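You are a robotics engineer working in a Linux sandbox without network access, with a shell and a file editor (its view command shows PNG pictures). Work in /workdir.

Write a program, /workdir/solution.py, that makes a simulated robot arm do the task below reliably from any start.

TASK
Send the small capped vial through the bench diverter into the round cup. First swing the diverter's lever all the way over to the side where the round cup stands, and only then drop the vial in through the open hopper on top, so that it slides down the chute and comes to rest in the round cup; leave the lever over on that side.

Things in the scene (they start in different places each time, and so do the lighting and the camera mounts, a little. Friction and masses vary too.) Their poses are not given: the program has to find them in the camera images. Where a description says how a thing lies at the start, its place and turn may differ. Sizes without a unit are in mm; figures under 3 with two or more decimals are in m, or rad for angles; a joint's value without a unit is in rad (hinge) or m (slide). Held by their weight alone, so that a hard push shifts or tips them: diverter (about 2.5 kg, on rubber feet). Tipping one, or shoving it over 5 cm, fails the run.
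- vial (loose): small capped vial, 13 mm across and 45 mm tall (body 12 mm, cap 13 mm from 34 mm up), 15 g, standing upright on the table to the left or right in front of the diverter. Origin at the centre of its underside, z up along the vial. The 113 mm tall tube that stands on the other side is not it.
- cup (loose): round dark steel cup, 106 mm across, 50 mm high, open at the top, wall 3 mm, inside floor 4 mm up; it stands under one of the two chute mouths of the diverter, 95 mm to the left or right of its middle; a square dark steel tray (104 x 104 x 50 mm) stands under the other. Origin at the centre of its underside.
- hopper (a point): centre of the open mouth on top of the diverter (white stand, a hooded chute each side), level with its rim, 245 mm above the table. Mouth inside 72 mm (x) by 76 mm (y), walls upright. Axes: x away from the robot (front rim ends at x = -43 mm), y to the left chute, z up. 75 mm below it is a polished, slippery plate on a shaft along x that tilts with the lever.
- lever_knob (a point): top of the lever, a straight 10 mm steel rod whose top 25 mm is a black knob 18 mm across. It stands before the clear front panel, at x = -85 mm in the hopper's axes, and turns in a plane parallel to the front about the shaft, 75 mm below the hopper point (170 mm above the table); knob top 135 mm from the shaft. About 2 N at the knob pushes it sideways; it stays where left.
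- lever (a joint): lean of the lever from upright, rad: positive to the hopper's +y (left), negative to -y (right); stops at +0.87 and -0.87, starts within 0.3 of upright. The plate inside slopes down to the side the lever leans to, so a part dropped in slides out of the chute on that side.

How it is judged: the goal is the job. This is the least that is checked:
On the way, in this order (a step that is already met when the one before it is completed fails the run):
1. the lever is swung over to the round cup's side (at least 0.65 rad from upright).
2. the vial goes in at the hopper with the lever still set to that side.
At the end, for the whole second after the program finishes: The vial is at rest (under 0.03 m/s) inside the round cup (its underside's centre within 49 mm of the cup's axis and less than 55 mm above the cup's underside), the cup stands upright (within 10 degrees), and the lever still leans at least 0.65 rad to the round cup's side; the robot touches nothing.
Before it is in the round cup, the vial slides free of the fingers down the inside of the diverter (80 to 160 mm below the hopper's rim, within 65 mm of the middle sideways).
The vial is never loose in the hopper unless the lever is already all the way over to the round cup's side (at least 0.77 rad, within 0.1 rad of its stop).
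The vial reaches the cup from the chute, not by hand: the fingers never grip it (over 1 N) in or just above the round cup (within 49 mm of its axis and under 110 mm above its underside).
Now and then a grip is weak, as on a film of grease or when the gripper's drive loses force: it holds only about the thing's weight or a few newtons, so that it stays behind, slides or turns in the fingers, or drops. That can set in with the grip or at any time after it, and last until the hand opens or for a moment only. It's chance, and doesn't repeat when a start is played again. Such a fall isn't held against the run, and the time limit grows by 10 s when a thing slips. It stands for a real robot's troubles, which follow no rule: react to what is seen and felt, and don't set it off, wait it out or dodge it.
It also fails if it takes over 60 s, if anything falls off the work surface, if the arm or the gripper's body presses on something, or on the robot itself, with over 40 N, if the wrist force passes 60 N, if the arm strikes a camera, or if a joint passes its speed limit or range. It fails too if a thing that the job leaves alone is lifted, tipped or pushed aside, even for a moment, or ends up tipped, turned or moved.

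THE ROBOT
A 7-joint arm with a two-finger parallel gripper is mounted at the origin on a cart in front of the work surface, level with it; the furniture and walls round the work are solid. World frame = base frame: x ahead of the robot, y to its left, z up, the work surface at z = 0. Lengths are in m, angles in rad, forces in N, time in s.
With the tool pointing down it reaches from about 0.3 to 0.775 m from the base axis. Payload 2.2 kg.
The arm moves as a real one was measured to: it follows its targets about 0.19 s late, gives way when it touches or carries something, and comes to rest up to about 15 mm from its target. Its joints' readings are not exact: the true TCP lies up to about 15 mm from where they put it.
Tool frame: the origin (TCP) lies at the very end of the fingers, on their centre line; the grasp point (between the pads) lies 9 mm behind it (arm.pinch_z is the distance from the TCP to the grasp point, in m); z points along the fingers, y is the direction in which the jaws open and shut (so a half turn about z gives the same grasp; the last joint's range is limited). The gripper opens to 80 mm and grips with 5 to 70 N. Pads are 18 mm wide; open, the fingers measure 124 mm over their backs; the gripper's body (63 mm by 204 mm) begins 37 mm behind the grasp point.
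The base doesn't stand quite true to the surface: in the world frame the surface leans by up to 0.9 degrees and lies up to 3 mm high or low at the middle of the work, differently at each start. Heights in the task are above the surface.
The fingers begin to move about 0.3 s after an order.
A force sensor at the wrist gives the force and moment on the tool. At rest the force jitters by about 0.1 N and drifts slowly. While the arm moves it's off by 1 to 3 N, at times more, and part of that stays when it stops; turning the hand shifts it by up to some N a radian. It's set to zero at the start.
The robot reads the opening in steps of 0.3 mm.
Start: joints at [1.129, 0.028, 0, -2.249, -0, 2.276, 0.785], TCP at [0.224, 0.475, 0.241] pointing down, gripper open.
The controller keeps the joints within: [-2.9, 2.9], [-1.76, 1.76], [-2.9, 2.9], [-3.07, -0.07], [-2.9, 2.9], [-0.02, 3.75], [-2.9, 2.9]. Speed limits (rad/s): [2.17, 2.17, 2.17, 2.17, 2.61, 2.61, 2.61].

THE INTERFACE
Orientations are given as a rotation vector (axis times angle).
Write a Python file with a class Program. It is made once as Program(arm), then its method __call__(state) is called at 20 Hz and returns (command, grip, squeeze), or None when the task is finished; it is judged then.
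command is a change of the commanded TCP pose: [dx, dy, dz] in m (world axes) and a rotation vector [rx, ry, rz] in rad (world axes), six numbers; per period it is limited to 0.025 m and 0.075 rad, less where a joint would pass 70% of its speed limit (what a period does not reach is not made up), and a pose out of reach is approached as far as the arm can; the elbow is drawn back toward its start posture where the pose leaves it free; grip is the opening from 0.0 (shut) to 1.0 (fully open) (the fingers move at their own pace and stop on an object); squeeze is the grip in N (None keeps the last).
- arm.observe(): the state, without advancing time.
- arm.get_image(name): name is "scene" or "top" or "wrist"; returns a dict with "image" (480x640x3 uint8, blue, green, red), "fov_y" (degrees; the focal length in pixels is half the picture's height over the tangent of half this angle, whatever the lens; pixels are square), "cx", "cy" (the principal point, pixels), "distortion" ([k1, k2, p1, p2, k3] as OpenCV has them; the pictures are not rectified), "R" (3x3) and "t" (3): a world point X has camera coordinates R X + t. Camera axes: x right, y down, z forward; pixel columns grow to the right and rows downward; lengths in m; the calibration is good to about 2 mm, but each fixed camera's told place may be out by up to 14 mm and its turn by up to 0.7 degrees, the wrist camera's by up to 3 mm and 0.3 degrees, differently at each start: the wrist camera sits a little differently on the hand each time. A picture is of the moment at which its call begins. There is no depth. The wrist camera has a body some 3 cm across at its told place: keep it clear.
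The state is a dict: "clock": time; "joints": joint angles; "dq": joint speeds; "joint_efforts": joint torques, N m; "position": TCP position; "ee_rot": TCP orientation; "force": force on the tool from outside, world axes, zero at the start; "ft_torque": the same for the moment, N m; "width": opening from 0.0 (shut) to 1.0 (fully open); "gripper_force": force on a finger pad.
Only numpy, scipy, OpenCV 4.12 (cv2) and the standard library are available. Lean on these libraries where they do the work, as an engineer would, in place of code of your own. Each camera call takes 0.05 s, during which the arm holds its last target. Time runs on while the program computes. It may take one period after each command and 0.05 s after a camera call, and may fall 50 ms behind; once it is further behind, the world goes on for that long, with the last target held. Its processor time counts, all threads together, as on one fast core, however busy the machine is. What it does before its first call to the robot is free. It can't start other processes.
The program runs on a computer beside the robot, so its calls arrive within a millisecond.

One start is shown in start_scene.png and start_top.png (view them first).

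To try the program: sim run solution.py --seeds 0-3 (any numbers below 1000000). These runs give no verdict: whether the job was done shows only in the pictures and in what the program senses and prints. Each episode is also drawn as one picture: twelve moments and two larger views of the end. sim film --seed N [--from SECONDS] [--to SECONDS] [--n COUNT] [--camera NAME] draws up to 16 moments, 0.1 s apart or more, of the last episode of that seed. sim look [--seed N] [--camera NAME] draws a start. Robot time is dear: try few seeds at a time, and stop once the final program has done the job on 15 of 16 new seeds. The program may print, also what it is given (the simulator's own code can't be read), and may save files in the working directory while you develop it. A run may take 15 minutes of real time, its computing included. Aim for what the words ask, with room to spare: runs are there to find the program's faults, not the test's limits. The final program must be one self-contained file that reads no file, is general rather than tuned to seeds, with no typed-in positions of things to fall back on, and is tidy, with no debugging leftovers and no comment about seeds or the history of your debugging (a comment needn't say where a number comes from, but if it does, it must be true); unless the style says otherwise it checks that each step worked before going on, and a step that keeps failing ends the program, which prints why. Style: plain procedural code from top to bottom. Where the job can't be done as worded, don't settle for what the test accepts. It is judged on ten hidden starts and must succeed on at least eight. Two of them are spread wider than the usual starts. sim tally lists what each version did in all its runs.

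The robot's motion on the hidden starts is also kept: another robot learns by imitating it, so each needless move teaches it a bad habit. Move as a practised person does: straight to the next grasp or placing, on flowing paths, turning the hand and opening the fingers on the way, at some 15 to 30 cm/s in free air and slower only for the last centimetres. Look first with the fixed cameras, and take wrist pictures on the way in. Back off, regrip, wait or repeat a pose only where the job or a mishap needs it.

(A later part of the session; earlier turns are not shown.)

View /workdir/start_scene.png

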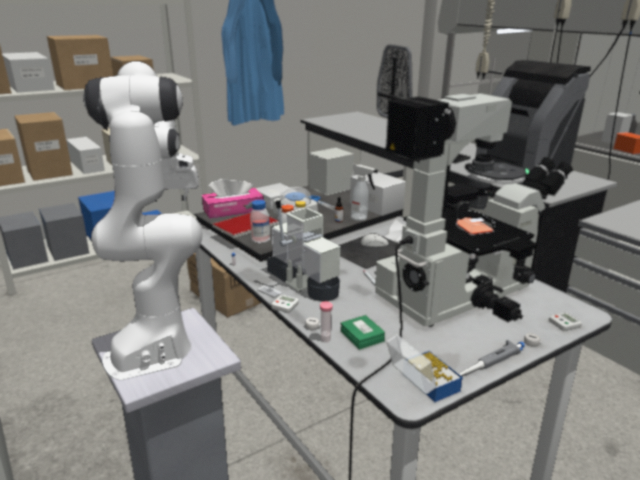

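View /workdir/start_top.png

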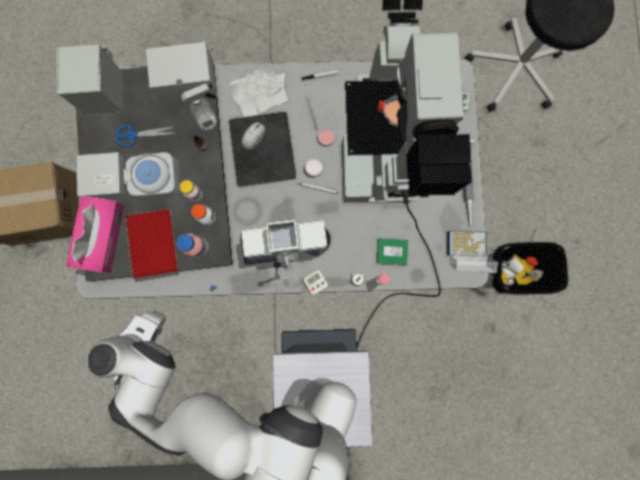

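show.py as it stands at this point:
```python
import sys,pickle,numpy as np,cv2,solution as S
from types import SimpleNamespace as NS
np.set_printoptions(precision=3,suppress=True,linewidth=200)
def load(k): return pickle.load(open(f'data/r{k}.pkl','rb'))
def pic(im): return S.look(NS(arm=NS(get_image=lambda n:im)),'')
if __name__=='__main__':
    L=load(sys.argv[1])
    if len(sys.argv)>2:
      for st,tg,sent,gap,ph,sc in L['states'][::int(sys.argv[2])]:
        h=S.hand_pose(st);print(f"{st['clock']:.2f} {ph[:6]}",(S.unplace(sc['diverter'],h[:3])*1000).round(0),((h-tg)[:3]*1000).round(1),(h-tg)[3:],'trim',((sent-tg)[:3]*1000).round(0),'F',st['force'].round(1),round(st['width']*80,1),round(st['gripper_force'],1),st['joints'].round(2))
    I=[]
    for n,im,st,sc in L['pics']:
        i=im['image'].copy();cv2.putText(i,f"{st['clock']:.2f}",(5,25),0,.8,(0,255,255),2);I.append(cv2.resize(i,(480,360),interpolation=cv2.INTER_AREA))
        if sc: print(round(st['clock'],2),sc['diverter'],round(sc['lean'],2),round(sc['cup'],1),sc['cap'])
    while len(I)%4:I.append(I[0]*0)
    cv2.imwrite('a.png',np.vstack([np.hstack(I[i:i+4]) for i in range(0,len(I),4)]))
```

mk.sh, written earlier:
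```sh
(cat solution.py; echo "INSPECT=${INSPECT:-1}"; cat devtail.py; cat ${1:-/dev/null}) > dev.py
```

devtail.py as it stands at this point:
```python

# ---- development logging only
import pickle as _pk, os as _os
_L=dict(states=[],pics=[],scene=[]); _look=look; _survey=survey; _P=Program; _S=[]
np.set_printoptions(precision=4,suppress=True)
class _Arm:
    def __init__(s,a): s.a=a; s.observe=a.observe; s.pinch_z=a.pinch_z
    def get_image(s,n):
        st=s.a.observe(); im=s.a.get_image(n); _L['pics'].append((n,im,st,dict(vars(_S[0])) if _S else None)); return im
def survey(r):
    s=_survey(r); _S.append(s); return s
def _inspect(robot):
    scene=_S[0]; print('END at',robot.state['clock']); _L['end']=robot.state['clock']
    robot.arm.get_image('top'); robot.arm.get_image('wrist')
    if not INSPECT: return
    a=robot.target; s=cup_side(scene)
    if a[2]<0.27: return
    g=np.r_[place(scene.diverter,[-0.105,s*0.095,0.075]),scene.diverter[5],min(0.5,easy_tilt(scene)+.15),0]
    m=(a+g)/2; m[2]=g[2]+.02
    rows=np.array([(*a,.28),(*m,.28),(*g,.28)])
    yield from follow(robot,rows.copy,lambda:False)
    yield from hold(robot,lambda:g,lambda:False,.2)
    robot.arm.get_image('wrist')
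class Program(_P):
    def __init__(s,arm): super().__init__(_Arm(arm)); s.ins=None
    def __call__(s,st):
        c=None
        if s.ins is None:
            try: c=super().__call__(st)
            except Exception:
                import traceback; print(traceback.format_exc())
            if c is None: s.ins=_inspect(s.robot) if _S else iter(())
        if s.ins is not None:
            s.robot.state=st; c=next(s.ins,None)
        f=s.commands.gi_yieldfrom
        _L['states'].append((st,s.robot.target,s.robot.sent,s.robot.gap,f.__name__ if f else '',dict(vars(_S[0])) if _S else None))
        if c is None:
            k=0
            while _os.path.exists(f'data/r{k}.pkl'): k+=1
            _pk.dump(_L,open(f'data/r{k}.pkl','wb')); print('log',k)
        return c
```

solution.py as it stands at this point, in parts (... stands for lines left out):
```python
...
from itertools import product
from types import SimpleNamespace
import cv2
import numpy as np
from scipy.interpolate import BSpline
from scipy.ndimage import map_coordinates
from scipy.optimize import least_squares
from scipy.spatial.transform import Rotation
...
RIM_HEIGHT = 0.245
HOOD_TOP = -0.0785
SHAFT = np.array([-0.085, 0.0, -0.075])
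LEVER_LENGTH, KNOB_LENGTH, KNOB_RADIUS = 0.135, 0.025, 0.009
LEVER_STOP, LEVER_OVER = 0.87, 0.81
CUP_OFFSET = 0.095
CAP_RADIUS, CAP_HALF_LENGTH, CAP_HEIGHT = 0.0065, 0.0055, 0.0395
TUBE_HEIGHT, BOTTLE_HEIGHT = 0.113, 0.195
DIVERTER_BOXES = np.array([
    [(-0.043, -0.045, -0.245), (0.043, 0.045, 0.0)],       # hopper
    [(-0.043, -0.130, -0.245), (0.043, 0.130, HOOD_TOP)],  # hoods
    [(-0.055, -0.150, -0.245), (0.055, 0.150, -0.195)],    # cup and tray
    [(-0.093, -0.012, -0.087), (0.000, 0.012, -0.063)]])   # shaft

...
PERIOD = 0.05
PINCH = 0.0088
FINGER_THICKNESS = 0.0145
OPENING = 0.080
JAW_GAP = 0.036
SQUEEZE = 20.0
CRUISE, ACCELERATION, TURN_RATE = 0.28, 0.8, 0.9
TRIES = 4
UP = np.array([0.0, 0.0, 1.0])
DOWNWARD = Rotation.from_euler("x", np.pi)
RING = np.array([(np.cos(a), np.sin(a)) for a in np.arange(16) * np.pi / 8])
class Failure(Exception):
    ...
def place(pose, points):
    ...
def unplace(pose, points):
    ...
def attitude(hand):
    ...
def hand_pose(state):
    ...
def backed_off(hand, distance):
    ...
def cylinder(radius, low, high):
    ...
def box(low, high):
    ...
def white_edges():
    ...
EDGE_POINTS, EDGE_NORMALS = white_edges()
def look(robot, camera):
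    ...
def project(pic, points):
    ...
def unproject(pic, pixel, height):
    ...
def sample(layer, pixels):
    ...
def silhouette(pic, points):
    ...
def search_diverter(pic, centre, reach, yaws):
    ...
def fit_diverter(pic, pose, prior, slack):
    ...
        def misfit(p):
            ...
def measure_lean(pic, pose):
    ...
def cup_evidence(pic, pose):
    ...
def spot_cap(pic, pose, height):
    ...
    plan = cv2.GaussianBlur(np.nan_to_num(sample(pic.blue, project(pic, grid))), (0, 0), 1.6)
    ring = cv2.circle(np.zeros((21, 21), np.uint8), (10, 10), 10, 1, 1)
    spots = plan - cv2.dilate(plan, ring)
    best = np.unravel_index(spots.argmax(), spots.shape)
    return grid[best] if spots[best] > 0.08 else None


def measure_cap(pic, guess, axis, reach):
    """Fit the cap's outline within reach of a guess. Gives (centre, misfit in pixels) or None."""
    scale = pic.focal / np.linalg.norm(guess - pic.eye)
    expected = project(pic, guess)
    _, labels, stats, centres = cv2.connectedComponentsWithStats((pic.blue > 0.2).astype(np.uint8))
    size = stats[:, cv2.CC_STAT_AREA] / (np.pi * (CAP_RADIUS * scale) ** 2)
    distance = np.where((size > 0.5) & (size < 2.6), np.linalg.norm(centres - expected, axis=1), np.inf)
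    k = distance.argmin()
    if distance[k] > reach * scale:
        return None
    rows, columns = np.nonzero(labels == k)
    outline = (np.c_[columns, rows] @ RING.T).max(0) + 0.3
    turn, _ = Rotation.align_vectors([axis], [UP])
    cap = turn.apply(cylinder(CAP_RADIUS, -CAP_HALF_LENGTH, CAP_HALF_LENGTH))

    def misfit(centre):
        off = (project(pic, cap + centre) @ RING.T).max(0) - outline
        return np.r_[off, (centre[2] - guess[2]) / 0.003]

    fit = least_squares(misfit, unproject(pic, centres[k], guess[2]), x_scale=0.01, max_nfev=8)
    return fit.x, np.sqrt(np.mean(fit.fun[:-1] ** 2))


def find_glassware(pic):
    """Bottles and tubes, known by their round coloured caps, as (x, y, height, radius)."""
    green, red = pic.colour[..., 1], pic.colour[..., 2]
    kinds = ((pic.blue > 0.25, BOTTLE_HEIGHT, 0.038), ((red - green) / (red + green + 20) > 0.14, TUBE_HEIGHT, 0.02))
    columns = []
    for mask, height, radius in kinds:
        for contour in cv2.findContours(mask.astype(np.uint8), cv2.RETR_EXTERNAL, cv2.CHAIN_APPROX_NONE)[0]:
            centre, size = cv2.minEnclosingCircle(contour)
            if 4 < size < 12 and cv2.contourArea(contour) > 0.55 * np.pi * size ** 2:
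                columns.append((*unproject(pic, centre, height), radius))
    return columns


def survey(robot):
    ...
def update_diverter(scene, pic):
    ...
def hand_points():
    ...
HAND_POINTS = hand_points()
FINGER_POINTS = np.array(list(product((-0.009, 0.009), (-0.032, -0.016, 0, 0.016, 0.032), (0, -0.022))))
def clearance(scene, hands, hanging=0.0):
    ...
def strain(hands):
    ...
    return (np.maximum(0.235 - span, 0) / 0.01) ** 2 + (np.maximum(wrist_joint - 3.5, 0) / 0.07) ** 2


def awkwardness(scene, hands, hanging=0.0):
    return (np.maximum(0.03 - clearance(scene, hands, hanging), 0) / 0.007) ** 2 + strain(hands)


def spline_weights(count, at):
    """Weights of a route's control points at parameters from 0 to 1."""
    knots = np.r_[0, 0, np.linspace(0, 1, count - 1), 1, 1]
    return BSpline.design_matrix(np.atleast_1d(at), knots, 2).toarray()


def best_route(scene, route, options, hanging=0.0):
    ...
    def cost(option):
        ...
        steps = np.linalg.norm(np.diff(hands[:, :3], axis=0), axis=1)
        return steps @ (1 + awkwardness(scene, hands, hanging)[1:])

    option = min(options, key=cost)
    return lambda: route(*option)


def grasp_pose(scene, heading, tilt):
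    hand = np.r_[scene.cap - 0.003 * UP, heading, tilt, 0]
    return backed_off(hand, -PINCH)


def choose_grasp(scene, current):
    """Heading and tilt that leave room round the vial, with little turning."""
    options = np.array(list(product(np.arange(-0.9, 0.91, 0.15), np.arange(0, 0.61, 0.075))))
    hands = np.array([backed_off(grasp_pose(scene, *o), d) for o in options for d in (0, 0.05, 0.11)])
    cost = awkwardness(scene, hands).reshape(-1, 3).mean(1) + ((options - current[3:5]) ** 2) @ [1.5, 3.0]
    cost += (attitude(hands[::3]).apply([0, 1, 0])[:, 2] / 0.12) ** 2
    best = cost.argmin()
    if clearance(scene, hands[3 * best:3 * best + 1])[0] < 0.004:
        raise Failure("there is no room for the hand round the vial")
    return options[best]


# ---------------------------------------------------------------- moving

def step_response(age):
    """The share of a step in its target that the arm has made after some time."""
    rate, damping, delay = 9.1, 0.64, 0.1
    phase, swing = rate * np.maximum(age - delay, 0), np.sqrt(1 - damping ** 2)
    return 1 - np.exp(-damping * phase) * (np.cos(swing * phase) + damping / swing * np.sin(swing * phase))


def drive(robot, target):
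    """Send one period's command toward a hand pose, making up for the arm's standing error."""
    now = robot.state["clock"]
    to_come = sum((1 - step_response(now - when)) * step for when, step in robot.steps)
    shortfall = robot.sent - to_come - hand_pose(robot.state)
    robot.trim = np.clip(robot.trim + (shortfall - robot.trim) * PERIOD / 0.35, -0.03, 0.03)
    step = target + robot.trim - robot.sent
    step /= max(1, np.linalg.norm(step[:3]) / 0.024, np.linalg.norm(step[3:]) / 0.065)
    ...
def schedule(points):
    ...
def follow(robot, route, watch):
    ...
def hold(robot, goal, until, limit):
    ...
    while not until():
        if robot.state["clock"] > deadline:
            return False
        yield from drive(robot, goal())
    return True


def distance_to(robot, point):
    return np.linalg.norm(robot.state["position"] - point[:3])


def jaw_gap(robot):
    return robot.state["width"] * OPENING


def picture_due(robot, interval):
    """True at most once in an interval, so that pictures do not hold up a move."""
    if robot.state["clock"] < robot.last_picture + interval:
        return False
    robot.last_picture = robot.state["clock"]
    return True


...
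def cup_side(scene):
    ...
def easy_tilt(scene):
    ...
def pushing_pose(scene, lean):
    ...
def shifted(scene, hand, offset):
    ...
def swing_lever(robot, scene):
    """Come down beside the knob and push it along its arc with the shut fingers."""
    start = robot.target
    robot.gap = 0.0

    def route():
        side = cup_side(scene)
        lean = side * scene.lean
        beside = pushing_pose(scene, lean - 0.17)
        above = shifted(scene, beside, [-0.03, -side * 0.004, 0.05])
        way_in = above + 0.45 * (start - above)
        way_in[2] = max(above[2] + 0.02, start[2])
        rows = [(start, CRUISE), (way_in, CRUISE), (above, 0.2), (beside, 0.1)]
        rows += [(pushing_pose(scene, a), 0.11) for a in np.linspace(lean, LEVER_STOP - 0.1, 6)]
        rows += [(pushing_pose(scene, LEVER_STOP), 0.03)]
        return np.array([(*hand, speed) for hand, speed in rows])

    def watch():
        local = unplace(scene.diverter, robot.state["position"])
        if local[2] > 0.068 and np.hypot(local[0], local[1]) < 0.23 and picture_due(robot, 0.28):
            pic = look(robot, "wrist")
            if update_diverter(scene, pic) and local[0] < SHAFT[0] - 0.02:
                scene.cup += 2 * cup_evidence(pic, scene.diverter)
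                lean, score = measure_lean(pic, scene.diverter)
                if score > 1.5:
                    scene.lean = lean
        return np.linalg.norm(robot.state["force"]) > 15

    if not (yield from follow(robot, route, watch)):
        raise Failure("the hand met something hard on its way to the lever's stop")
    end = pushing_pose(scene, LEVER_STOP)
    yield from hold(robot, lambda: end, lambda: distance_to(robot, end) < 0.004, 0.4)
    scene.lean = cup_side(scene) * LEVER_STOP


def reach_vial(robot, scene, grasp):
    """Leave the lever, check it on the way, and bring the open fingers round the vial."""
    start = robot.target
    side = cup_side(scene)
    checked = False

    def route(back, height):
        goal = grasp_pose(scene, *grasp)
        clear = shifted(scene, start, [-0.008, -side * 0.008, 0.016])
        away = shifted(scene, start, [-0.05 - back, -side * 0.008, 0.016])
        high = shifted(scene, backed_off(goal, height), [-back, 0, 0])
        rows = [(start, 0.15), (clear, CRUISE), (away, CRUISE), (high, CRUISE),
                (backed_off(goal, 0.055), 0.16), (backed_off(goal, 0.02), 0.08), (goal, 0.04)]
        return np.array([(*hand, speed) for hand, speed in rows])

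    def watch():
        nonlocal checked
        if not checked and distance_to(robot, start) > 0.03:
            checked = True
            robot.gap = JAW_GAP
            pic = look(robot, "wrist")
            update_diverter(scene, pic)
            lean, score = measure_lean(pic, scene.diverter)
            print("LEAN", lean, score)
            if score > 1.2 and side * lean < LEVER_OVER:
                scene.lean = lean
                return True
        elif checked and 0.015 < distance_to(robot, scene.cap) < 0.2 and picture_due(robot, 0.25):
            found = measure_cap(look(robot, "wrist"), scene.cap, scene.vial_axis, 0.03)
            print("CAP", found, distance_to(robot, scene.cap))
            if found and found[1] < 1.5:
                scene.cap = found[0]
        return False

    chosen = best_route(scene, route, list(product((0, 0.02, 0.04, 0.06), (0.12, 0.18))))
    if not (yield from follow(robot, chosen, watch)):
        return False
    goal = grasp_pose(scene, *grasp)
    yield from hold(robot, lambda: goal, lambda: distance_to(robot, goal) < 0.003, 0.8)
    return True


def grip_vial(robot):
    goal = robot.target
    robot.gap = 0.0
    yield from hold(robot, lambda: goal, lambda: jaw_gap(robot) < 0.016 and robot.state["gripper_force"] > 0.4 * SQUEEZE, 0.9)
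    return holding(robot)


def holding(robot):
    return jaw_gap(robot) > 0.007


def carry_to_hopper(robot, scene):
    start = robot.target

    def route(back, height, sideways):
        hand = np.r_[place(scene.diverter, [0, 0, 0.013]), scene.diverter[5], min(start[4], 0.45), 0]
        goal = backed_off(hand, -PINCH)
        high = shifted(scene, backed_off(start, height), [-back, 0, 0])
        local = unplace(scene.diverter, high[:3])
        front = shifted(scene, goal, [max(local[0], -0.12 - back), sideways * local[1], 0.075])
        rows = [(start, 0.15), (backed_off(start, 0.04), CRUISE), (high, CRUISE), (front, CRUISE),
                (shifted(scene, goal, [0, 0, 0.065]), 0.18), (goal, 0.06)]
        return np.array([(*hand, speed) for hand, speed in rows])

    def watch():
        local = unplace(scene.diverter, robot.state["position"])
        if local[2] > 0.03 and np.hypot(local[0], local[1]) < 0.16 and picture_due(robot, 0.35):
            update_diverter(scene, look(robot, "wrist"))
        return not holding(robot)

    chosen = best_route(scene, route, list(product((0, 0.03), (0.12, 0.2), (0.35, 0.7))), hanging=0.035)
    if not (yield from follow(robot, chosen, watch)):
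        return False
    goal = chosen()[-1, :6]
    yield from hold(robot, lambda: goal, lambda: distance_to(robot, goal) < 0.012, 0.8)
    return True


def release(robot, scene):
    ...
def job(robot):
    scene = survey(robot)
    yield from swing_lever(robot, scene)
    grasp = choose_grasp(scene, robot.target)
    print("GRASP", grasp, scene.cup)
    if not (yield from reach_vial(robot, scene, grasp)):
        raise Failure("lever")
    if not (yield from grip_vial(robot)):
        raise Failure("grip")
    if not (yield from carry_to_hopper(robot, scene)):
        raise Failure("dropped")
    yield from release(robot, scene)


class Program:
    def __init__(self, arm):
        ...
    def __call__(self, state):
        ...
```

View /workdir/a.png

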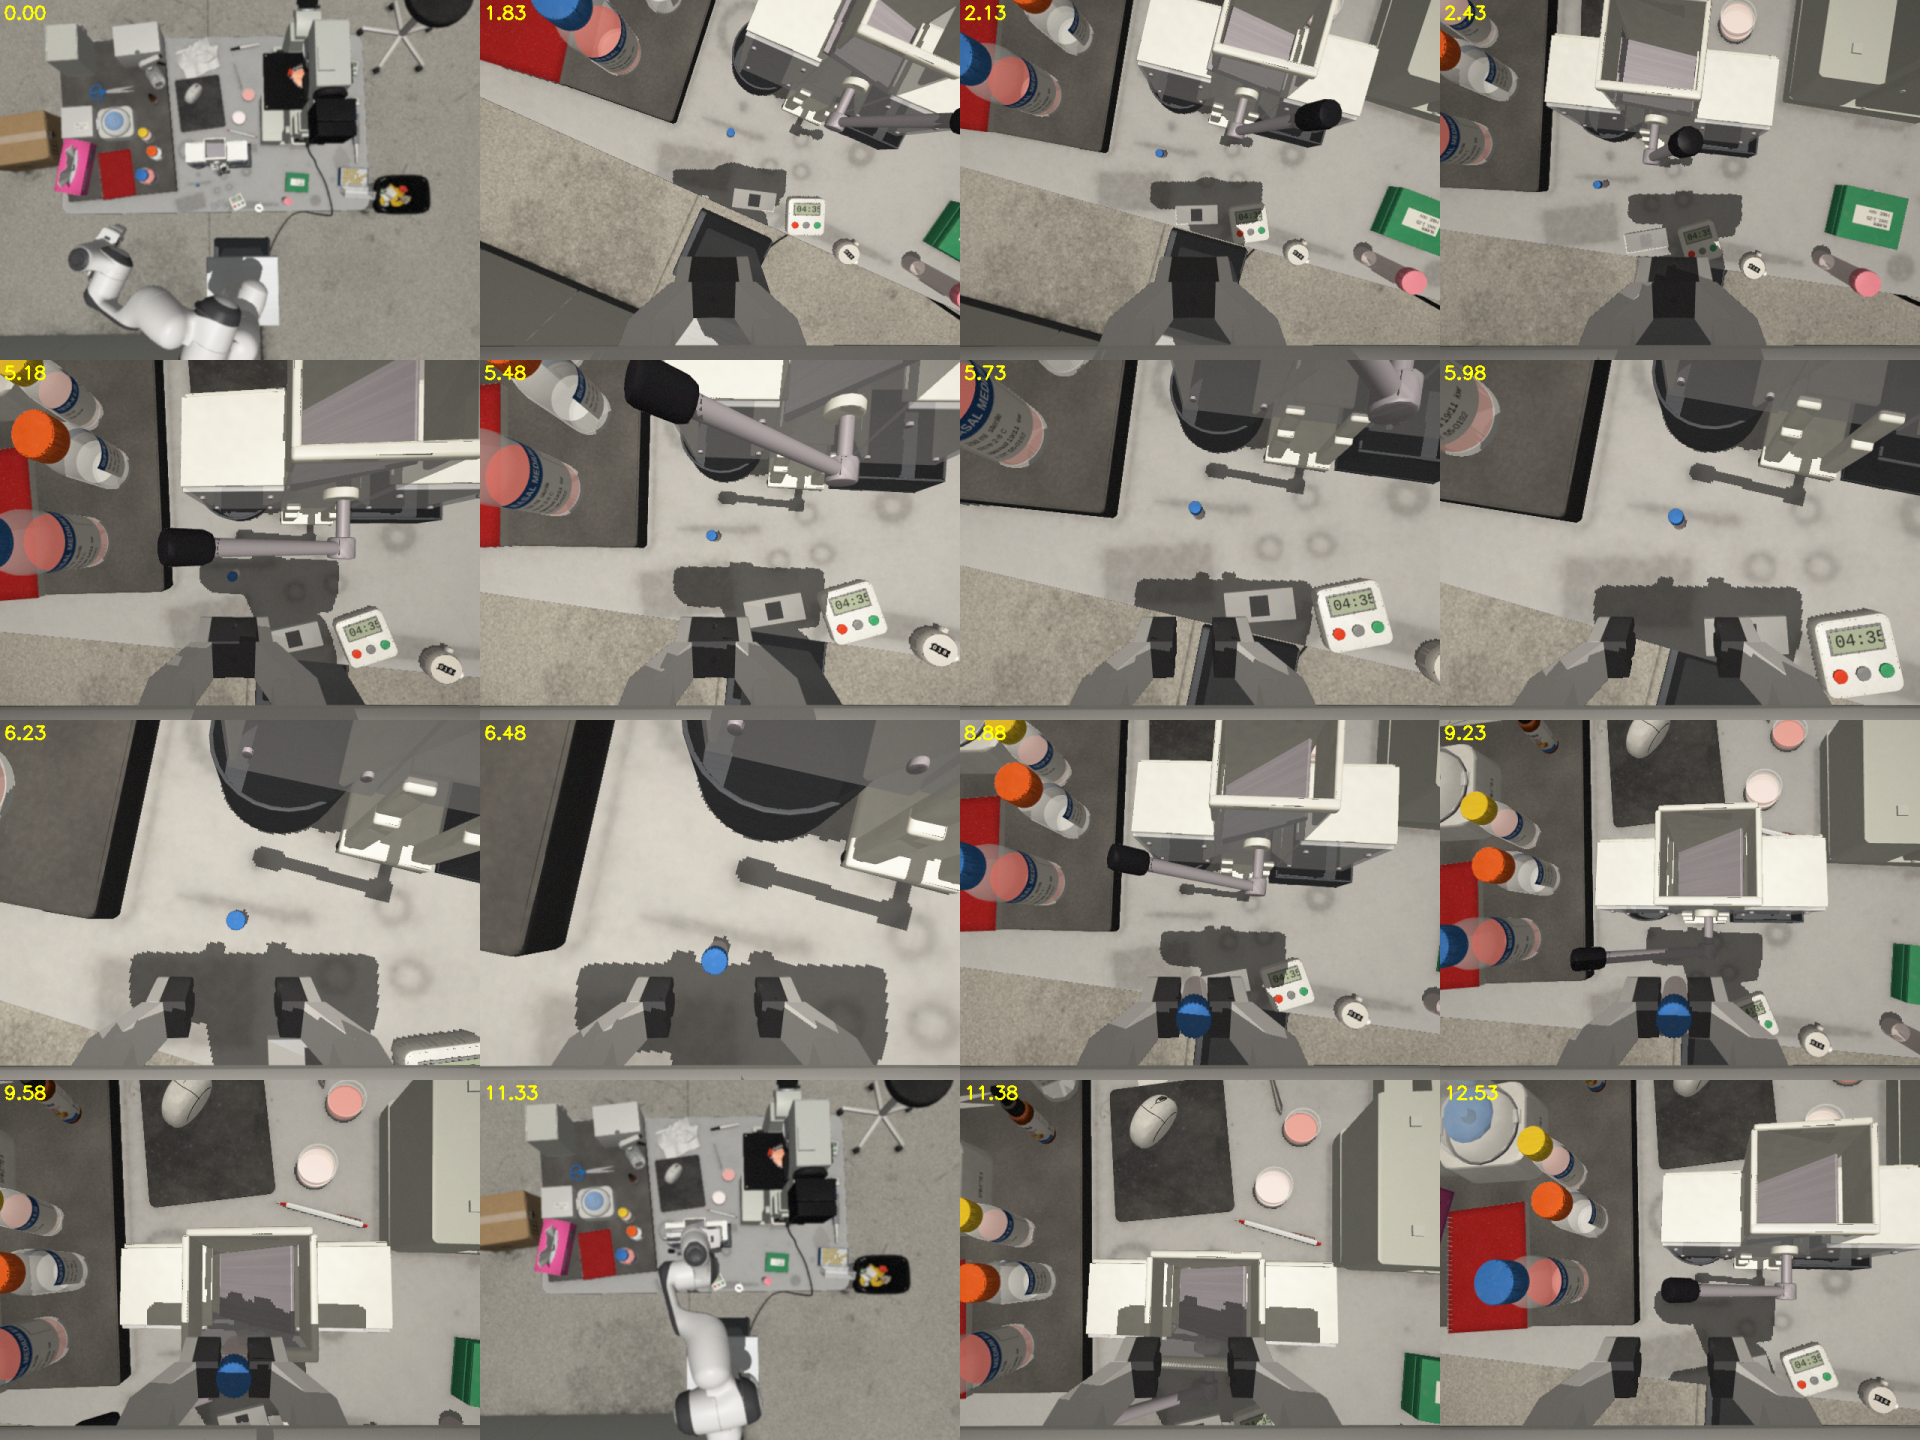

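```bash
cd /workdir; python3 - <<'E'
s=open('solution.py').read()
def rep(a,b,new):
    global s
    i=s.index(a);j=s.index(b,i) if b else len(s);s=s[:i]+new+s[j:]
rep('def measure_cap','def find_glassware','''def cap_outline(pic, guess, reach):
    """Extent, in each direction of RING, of the cap-sized blue patch nearest a guess, or None."""
    scale = pic.focal / np.linalg.norm(guess - pic.eye)
    _, labels, stats, centres = cv2.connectedComponentsWithStats((pic.blue > 0.2).astype(np.uint8))
    size = stats[:, cv2.CC_STAT_AREA] / (np.pi * (CAP_RADIUS * scale) ** 2)
    distance = np.linalg.norm(centres - project(pic, guess), axis=1)
    distance[(size < 0.4) | (size > 6)] = np.inf
    if distance.min() > reach * scale:
        return None
    rows, columns = np.nonzero(labels == distance.argmin())
    return (np.c_[columns, rows] @ RING.T).max(0) + 0.3


def fit_cap(pic, outline, axis, height, slack):
    """Centre of a cap with the given axis, near the given height, and its misfit in pixels."""
    cap = Rotation.align_vectors([axis], [UP])[0].apply(cylinder(CAP_RADIUS, -CAP_HALF_LENGTH, CAP_HALF_LENGTH))

    def misfit(centre):
        return np.r_[(project(pic, cap + centre) @ RING.T).max(0) - outline, (centre[2] - height) / slack]

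    middle = outline @ RING * 2 / len(RING)
    fit = least_squares(misfit, unproject(pic, middle, height), x_scale=0.01, max_nfev=8)
    return fit.x, np.sqrt(np.mean(fit.fun[:-1] ** 2))


def body_contrast(pic, cap, axis):
    """How clearly the vial's body shows along an axis that points from its foot to its cap."""
    spine = cap - np.outer(np.linspace(0.009, 0.036, 12), axis)
    across = np.cross(axis, cap - pic.eye)
    across /= np.linalg.norm(across)
    steps = [sample(pic.tone, project(pic, spine + side * 0.0045 * across))
             - sample(pic.tone, project(pic, spine + side * 0.0075 * across)) for side in (1, -1)]
    return np.minimum(abs(np.nan_to_num(steps)), 0.25).mean()


def vial_posture(pic, outline, height):
    """Cap centre and axis of a vial that may be standing or lying."""
    standing, standing_misfit = fit_cap(pic, outline, UP, height, 0.05)
    axes = [np.array([np.cos(a), np.sin(a), 0]) for a in np.arange(18) * np.pi / 18]
    fits = [fit_cap(pic, outline, axis, height, 0.05) for axis in axes]
    if standing_misfit < min(misfit for _, misfit in fits):
        return standing, UP
    options = [(misfit - 8 * body_contrast(pic, cap, way * axis), cap, way * axis)
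               for axis, (cap, misfit) in zip(axes, fits) for way in (1, -1)]
    return min(options, key=lambda option: option[0])[1:]


''')
rep('def grasp_pose','# ------','''def grasp_pose(scene, heading, tilt):
    """Pads on the cap and shoulder of a standing vial; fingertips just off the bench for a lying one."""
    if scene.vial_axis[2]:
        return backed_off(np.r_[scene.cap - 0.003 * UP, heading, tilt, 0], -PINCH)
    depth = CAP_RADIUS - 0.0015 - 0.009 * np.sin(tilt)
    return np.r_[scene.cap - 0.01 * scene.vial_axis - depth * UP, heading, tilt, 0]


def choose_grasp(scene, current):
    """Heading and tilt that leave room round the vial with little turning, and that room."""
    if scene.vial_axis[2]:
        headings = np.arange(-0.9, 0.91, 0.15)
        skews = np.zeros_like(headings)
    else:
        along = np.arctan2(scene.vial_axis[1], scene.vial_axis[0])
        headings, skews = np.array([(along + half_turns * np.pi + skew, skew) for half_turns in (-1, 0, 1)
                                    for skew in np.arange(-0.6, 0.61, 0.2)]).T
    bearing = np.arctan2(scene.cap[1], scene.cap[0])
    options = np.array([(heading, tilt, skew) for heading, skew in zip(headings, skews)
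                        if -1.9 < heading - bearing < 2.6 for tilt in np.arange(0, 0.61, 0.075)])
    hands = np.array([backed_off(grasp_pose(scene, *o[:2]), d) for o in options for d in (0, 0.05, 0.11)])
    jaw_slope = attitude(hands[::3]).apply([0, 1, 0])[:, 2]
    cost = (awkwardness(scene, hands).reshape(-1, 3).mean(1) + (jaw_slope / 0.12) ** 2
            + (options - [*current[3:5], 0]) ** 2 @ [1.5, 3.0, 25.0])
    best = cost.argmin()
    return options[best, :2], clearance(scene, hands[3 * best:3 * best + 3]).min()


''')
rep('def reach_vial','class Program','''def approach_rows(scene, grasp, back, height):
    """The end of a route to the vial: in along the fingers, slowly for the last centimetres."""
    goal = grasp_pose(scene, *grasp)
    return [(shifted(scene, backed_off(goal, height), [-back, 0, 0]), CRUISE),
            (backed_off(goal, 0.055), 0.16), (backed_off(goal, 0.02), 0.08), (goal, 0.04)]


def track_vial(robot, scene):
    """Correct the vial's place from wrist pictures as the hand closes in. True on a collision."""
    if 0.015 < distance_to(robot, scene.cap) < 0.2 and picture_due(robot, 0.25):
        pic = look(robot, "wrist")
        outline = cap_outline(pic, scene.cap, 0.035)
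        if outline is not None:
            cap, misfit = fit_cap(pic, outline, scene.vial_axis, scene.cap[2], 0.003)
            if misfit < 1.3:
                scene.cap = cap
    return pressing(robot)


def leave_lever_for_vial(robot, scene):
    """Go from the lever to the vial. False, and broken off, if the lever is seen short of its stop."""
    start, side = robot.target, cup_side(scene)
    grasp, room = choose_grasp(scene, start)
    if room < MIN_ROOM:
        raise Failure("there is no room for the hand round the vial")
    checked = False

    def route(back, height):
        return control_points([(start, 0.15), (shifted(scene, start, [-0.006, -side * 0.01, 0.018]), CRUISE),
                               (shifted(scene, start, [-0.05 - back, -side * 0.008, 0.018]), CRUISE),
                               *approach_rows(scene, grasp, back, height)])

    def watch():
        nonlocal checked
        if checked:
            return track_vial(robot, scene)
        if distance_to(robot, start) > 0.03:
            checked = True
            if not lever_is_over(scene, look(robot, "wrist")):
                return True
            robot.gap = JAW_GAP
        return False

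    yield from follow(robot, best_route(scene, route, product((0, 0.02, 0.04, 0.06), (0.12, 0.18))), watch)
    return side * scene.lean >= LEVER_OVER


def grip_vial(robot, scene):
    """Shut the fingers once the hand has arrived; False if they hold nothing."""
    goal = robot.target
    if pressing(robot):
        if distance_to(robot, scene.cap) > 0.025:
            raise Failure("the hand met something on its way to the vial")
        goal = hand_pose(robot.state) + np.r_[0.001 * UP, 0, 0, 0]
    yield from hold(robot, goal, lambda: distance_to(robot, goal) < 0.003, 0.8)
    robot.gap = 0.0
    yield from hold(robot, goal, lambda: jaw_gap(robot) < 0.0145, 1.2)
    return holding(robot)


def carry_to_hopper(robot, scene):
    """Bring the vial's middle into the hopper's mouth; False if it is lost on the way."""
    start = robot.target
    middle = scene.cap - (CAP_HEIGHT - VIAL_LENGTH / 2) * scene.vial_axis
    held_at = attitude(start).inv().apply(middle - start[:3])

    def route(back, height, sideways):
        goal = np.r_[place(scene.diverter, 0.005 * UP), scene.diverter[5], min(start[4], 0.45), 0]
        goal[:2] -= attitude(goal).apply(held_at)[:2]
        high = shifted(scene, backed_off(start, height), [-back, 0, 0])
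        x, y, _ = unplace(scene.diverter, high[:3])
        front = shifted(scene, goal, [np.clip(x, -0.12 - back, 0.1), sideways * y, 0.075])
        return control_points([(start, 0.15), (backed_off(start, 0.04), CRUISE), (high, CRUISE), (front, CRUISE),
                               (shifted(scene, goal, 0.065 * UP), 0.18), (goal, 0.06)])

    def watch():
        x, y, z = unplace(scene.diverter, robot.state["position"])
        if z > 0.04 and np.hypot(x, y) < 0.16 and picture_due(robot, 0.35):
            update_diverter(scene, look(robot, "wrist"))
        if pressing(robot) and distance_to(robot, start) > 0.02:
            raise Failure("the hand met something on its way to the hopper")
        return not holding(robot)

    chosen = best_route(scene, route, product((0, 0.03), (0.12, 0.2, 0.3), (0.35, 0.7)), hanging=0.035)
    if (yield from follow(robot, chosen, watch)):
        goal = robot.target
        if not (yield from hold(robot, goal, lambda: distance_to(robot, goal) < 0.012, 1.0)):
            raise Failure("the hand does not reach the hopper's mouth")
    return holding(robot)


def release_vial(robot, scene):
    """Let go, lift the hand clear, and see that the vial has left the fingers and the hopper."""
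    start = robot.target
    robot.gap = 0.03
    if not (yield from hold(robot, start, lambda: jaw_gap(robot) > 0.022, 1.5)):
        raise Failure("the fingers do not open")
    clear = shifted(scene, start, 0.05 * UP)
    yield from move(robot, [start, (start + clear) / 2, clear])
    yield from hold(robot, clear, lambda: distance_to(robot, clear) < 0.012, 0.5)
    pic = look(robot, "wrist")
    mouth = silhouette(pic, place(scene.diverter, box((-0.036, -0.038, 0), (0.036, 0.038, 0.06))))
    if (pic.blue[mouth] > 0.3).sum() > 60:
        raise Failure("the vial has not gone down the chute")


def sight_vial(robot, scene):
    """Where the cap is, roughly, by the wrist camera or else the top one; None if unseen."""
    pic = look(robot, "wrist")
    cap = spot_cap(pic, scene.diverter, 0.02)
    outline = None if cap is None else cap_outline(pic, cap, 0.015)
    if outline is not None:
        cap, misfit = fit_cap(pic, outline, UP, cap[2], 0.02)
        if misfit < 2.5:
            on_hood = unplace(scene.diverter, cap)[2] > -0.15
            height = scene.diverter[2] + (HOOD_TOP + CAP_RADIUS if on_hood else 0.02 - RIM_HEIGHT)
            return unproject(pic, project(pic, cap), height)
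    return spot_cap(look(robot, "top"), scene.diverter, 0.02)


def travel(robot, scene, ending, options):
    """A route from where the hand is, rising first if it must, that ends with ending(back, height)."""
    start = robot.target

    def route(rise, back, height):
        first = shifted(scene, start, [-back, 0, rise])
        return control_points([(start, CRUISE), (first, CRUISE), *ending(back, height)])

    return best_route(scene, route, product((0, 0.06, 0.2), (0, 0.04), options))


def find_lost_vial(robot, scene):
    """Bring the wrist camera over a vial that got away and see how it lies. False if it is nowhere."""
    robot.gap = JAW_GAP
    yield from hold(robot, robot.target, lambda: jaw_gap(robot) > JAW_GAP - 0.003, 1.0)
    overview = np.r_[place(scene.diverter, [-0.11, 0, 0.1]), scene.diverter[5], easy_tilt(scene), 0]
    for _ in range(6):
        cap = sight_vial(robot, scene)
        if cap is None:
            if distance_to(robot, overview) < 0.03:
                return False
            view = overview
        else:
            x, y, z = unplace(scene.diverter, cap)
            if z < -0.15 and np.hypot(x, y - cup_side(scene) * CUP_OFFSET) < 0.045:
                return False
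            scene.cap, scene.vial_axis = cap, UP
            if distance_to(robot, cap) < 0.17 and (yield from examine_vial(robot, scene)):
                return True
            view = backed_off(grasp_pose(scene, *choose_grasp(scene, robot.target)[0]), 0.1)

        def ending(back, height):
            return [(shifted(scene, backed_off(view, height), [-back, 0, 0]), CRUISE), (view, CRUISE)]

        yield from follow(robot, travel(robot, scene, ending, (0, 0.08, 0.22)), lambda: pressing(robot))
        yield from hold(robot, view, lambda: distance_to(robot, view) < 0.008, 0.6)
    raise Failure("the lost vial cannot be seen well enough to be picked up")


def examine_vial(robot, scene):
    """Once the vial has stopped rolling, note its place and posture; False if it is out of view."""
    before = np.full(3, np.inf)
    for _ in range(15):
        pic = look(robot, "wrist")
        outline = cap_outline(pic, scene.cap, 0.05)
        if outline is None:
            return False
        scene.cap = unproject(pic, outline @ RING * 2 / len(RING), scene.cap[2])
        if np.linalg.norm(scene.cap - before) < 0.0012:
            scene.cap, scene.vial_axis = vial_posture(pic, outline, scene.cap[2])
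            return True
        before = scene.cap
        yield from hold(robot, robot.target, lambda: False, 0.15)
    return False


def return_to_vial(robot, scene):
    grasp, room = choose_grasp(scene, robot.target)
    if room < MIN_ROOM:
        raise Failure("the vial has fallen where there is no room for the hand")
    route = travel(robot, scene, lambda back, height: approach_rows(scene, grasp, back, height), (0.08, 0.14, 0.3))
    yield from follow(robot, route, lambda: track_vial(robot, scene))


def job(robot):
    scene = survey(robot)

    for _ in range(TRIES):
        yield from swing_lever(robot, scene)
        if (yield from leave_lever_for_vial(robot, scene)):
            break
    else:
        raise Failure("the lever does not go over to its stop")

    for tries_left in reversed(range(TRIES)):
        if (yield from grip_vial(robot, scene)) and (yield from carry_to_hopper(robot, scene)):
            break
        if not tries_left:
            raise Failure("the vial keeps slipping from the fingers")
        print("The vial slipped from the fingers.")
        if not (yield from find_lost_vial(robot, scene)):
            raise Failure("the vial is not on the bench; if it fell into the hopper, the lever was set for the cup")
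        yield from return_to_vial(robot, scene)

    yield from release_vial(robot, scene)


''')
rep('def hold(','def distance_to','''def move(robot, hands):
    points = control_points([(hand, CRUISE) for hand in hands])
    yield from follow(robot, points.copy, lambda: False)


def hold(robot, goal, until, limit):
    """Stay at a hand pose until a condition is met; False if that takes over limit seconds."""
    deadline = robot.state["clock"] + limit
    while not until():
        if robot.state["clock"] > deadline:
            return False
        yield from drive(robot, goal)
    return True


''')
s=s.replace('''def picture_due''','''def holding(robot):
    return 0.007 < jaw_gap(robot) < 0.02


def pressing(robot):
    return np.linalg.norm(robot.state["force"]) > FORCE_LIMIT


def picture_due''')
s=s.replace('''        return np.linalg.norm(robot.state["force"]) > 15
''','''        return pressing(robot)
''').replace("hold(robot, lambda: end,","hold(robot, end,")
s=s.replace("        return np.array([(*hand, speed) for hand, speed in rows])\n","        return control_points(rows)\n")
s=s.replace('''def spline_weights''','''def control_points(rows):
    """A route from rows of (hand pose, speed limit)."""
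    return np.array([(*hand, speed) for hand, speed in rows])


def spline_weights''')
s=s.replace('''def approach_rows''','''def lever_is_over(scene, pic):
    update_diverter(scene, pic)
    lean, score = measure_lean(pic, scene.diverter)
    if score > 1.2:
        scene.lean = lean
    return cup_side(scene) * scene.lean >= LEVER_OVER


def approach_rows''')
s=s.replace("TRIES = 4","FORCE_LIMIT = 10.0\nMIN_ROOM = 0.002\nTRIES = 4").replace("TUBE_HEIGHT, BOTTLE","VIAL_LENGTH = 0.045\nTUBE_HEIGHT, BOTTLE",1)
open('solution.py','w').write(s)

d=open('devtail.py').read()
d=d.replace("[-0.105,s*0.095,0.075]),scene.diverter[5],min(0.5,easy_tilt(scene)+.15),0]","[-0.17,s*0.12,0.05]),scene.diverter[5],easy_tilt(scene)*.8,0]").replace("m[2]=g[2]+.02","m[2]=g[2]+.05")
d+='''
_vp=vial_posture; _cg=choose_grasp; _ml=lever_is_over
def vial_posture(*a):
    r=_vp(*a); print('posture',r); return r
def choose_grasp(*a):
    r=_cg(*a); print('grasp',r,'vial',unplace(a[0].diverter,a[0].cap)); return r
def lever_is_over(s,p):
    r=_ml(s,p); print('lean',np.round(measure_lean(p,s.diverter),2),'cup',round(s.cup,1)); return r
'''
open('devtail.py','w').write(d)
E
cat > drop.py <<'E'
# development only: open the fingers once during the carry to rehearse the recovery
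_P2=Program
class Program(_P2):
    t0=None
    def __call__(s,st):
        c=super().__call__(st); f=s.commands.gi_yieldfrom
        if c is not None and s.t0 is None and f and f.__name__=='carry_to_hopper' and st['position'][2]>DROPZ: s.t0=st['clock']; print('test drop',s.t0)
        if s.t0 is not None and st['clock']<s.t0+.09: c=(c[0],.3,c[2])
        return c
_h=holding
def holding(r): return jaw_gap(r)>.007
E
sh mk.sh; sim run dev.py --seeds 16; (echo DROPZ=0.025; cat drop.py) > d1.py; sh mk.sh d1.py; sim run dev.py --seeds 4; python3 show.py 1 >/dev/null; mv a.png b.png; python3 show.py 2
```

View /workdir/b.png

View /workdir/a.png

```text
seed 16: stopped at 11.65 s: the program stopped with an error, or used up its computing time (11.65 s)
  peaks (forces smoothed over 0.04 s; joint_speed as a share of its limit): {'wrist_N': 2.94, 'joint_speed': 0.61}
  printed:
    Traceback (most recent call last):
      File "/workdir/dev.py", line 849, in __call__
        s.robot.state=st; c=next(s.ins,None)
                            ~~~~^^^^^^^^^^^^
      File "/workdir/dev.py", line 837, in _inspect
        yield from hold(robot,lambda:g,lambda:False,.2)
      File "/workdir/dev.py", line 497, in hold
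        yield from drive(robot, goal)
      File "/workdir/dev.py", line 444, in drive
        step = target + robot.trim - robot.sent
               ~~~~~~~^~~~~~~~~~~~
    TypeError: unsupported operand type(s) for +: 'function' and 'float'
    grasp (array([0.3, 0.6]), np.float64(0.01177321334916126)) vial [-0.0991  0.1285 -0.2022]
    lean [0.87 1.42] cup 2.8
    END at 10.35
seed 16 drawn, picture: /workdir/pics/film_5_16.png
1 run
seed 4: ran (11.79 s, 0.14 s of it while the program computed)
  peaks (forces smoothed over 0.04 s; joint_speed as a share of its limit): {'wrist_N': 2.25, 'joint_speed': 0.54}
  printed:
    grasp (array([0.3  , 0.375]), np.float64(0.027215681056377044)) vial [-0.125   0.2317 -0.201 ]
    lean [0.88 1.81] cup 5.1
    test drop 7.7667
    The vial slipped from the fingers.
    grasp (array([0.3  , 0.075]), np.float64(0.026811313923855377)) vial [-0.206   0.2051 -0.2208]
    posture (array([ 0.3861,  0.2198, -0.0153]), array([-1., -0., -0.]))
    grasp (array([0., 0.]), np.float64(-0.0025104522622200545)) vial [-0.2188  0.2067 -0.2609]
    Stopped: the vial has fallen where there is no room for the hand.
    END at 10.3417
    log 1
seed 4 drawn, picture: /workdir/pics/film_6_4.png
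1 run
Traceback (most recent call last):
  File "/workdir/show.py", line 7, in <module>
    L=load(sys.argv[1])
  File "/workdir/show.py", line 4, in load
    def load(k): return pickle.load(open(f'data/r{k}.pkl','rb'))
                                    ~~~~^^^^^^^^^^^^^^^^^^^^^^^
FileNotFoundError: [Errno 2] No such file or directory: 'data/r2.pkl'
```

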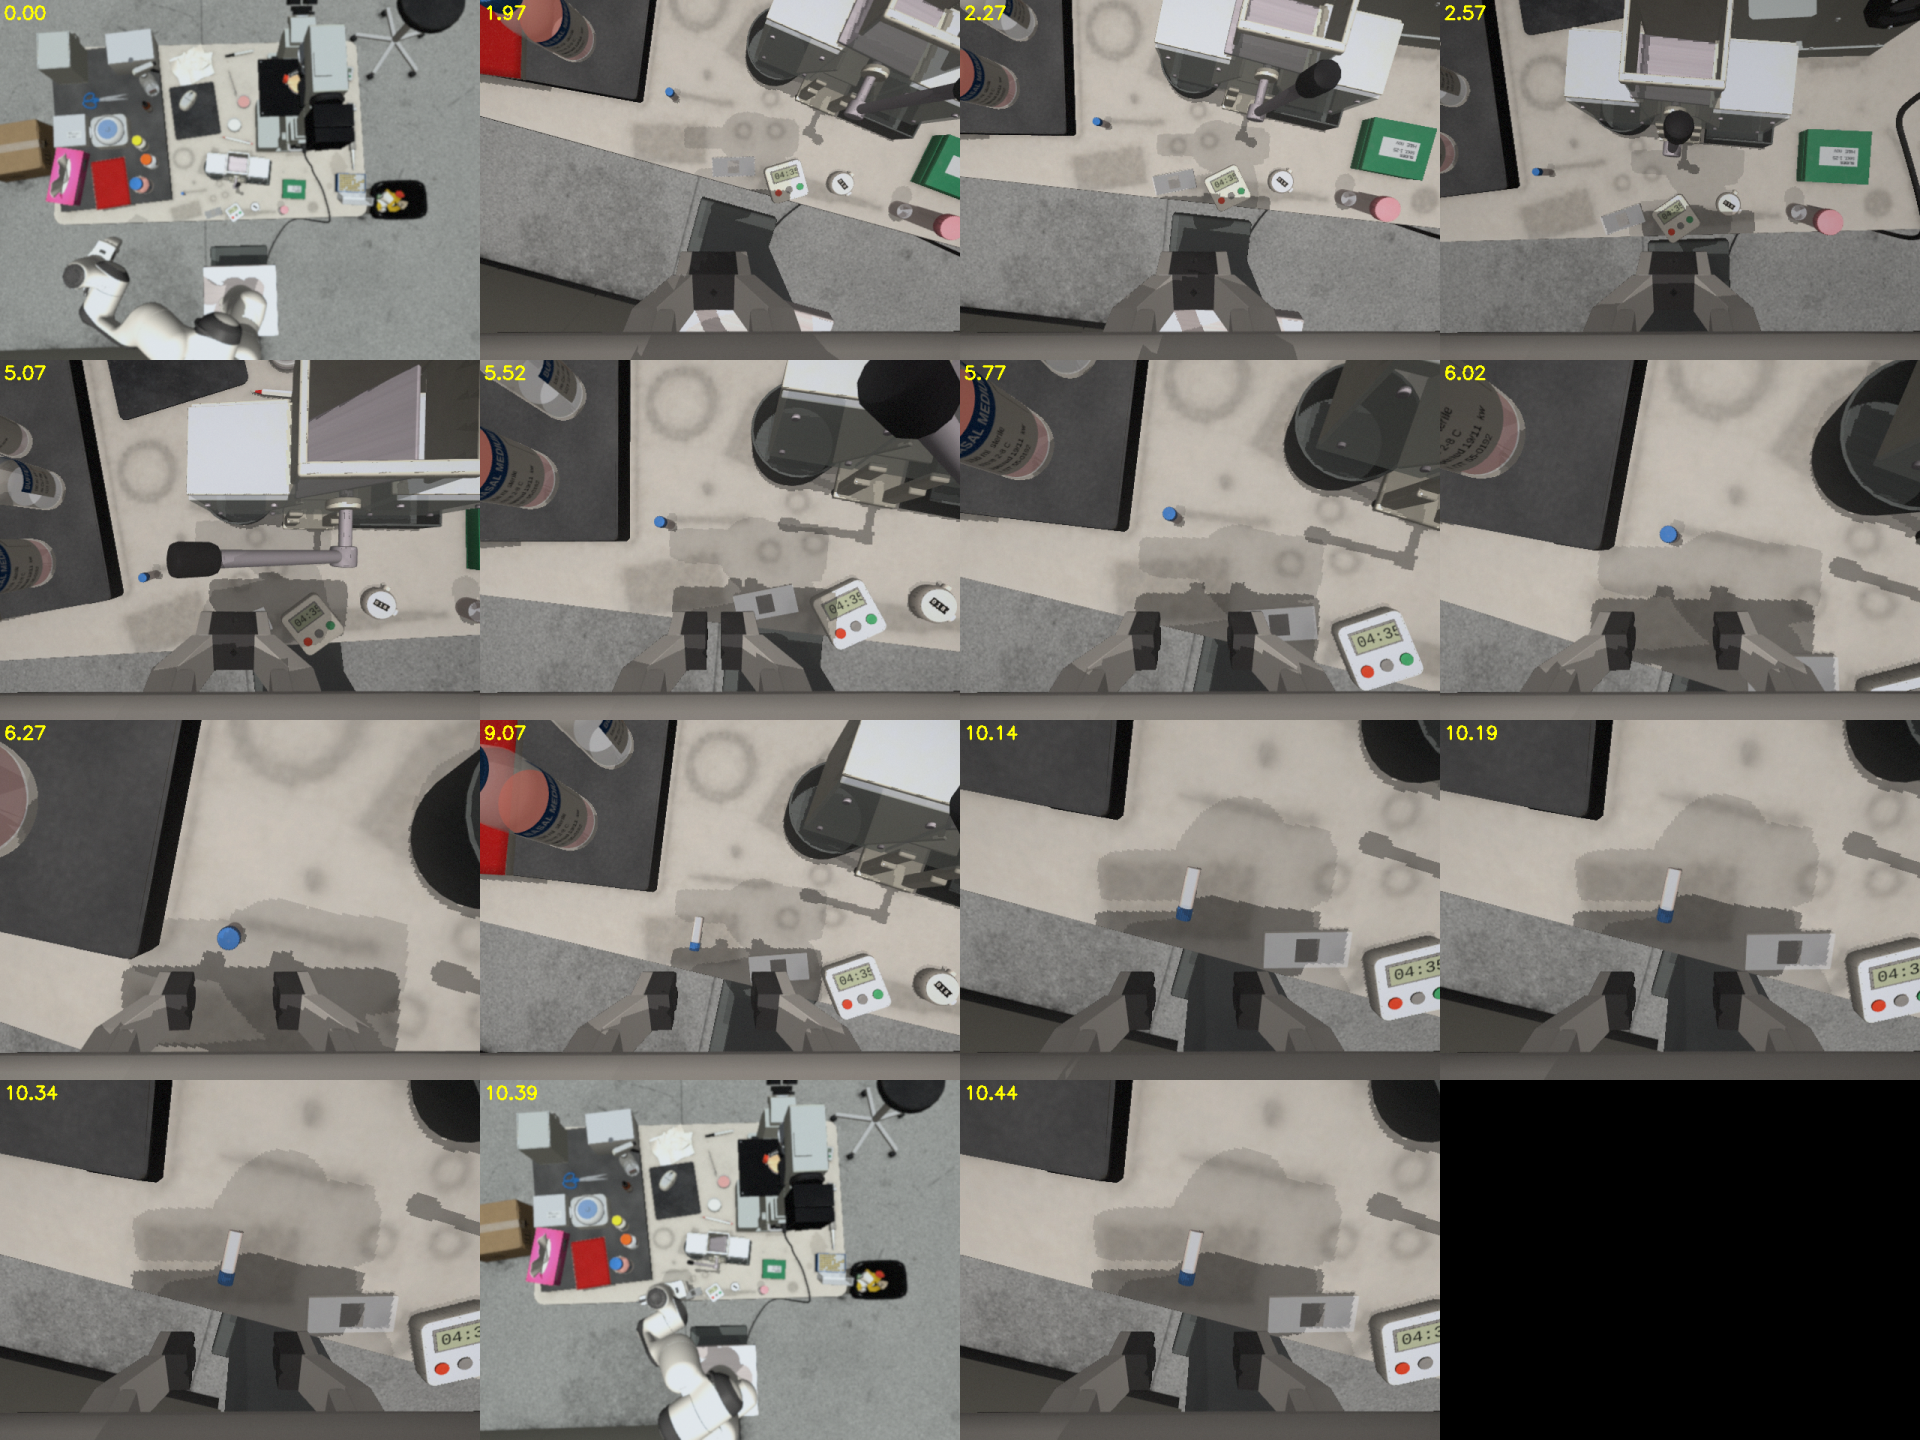

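```text
The path /workdir/a.png does not exist. Please provide a valid path.
```

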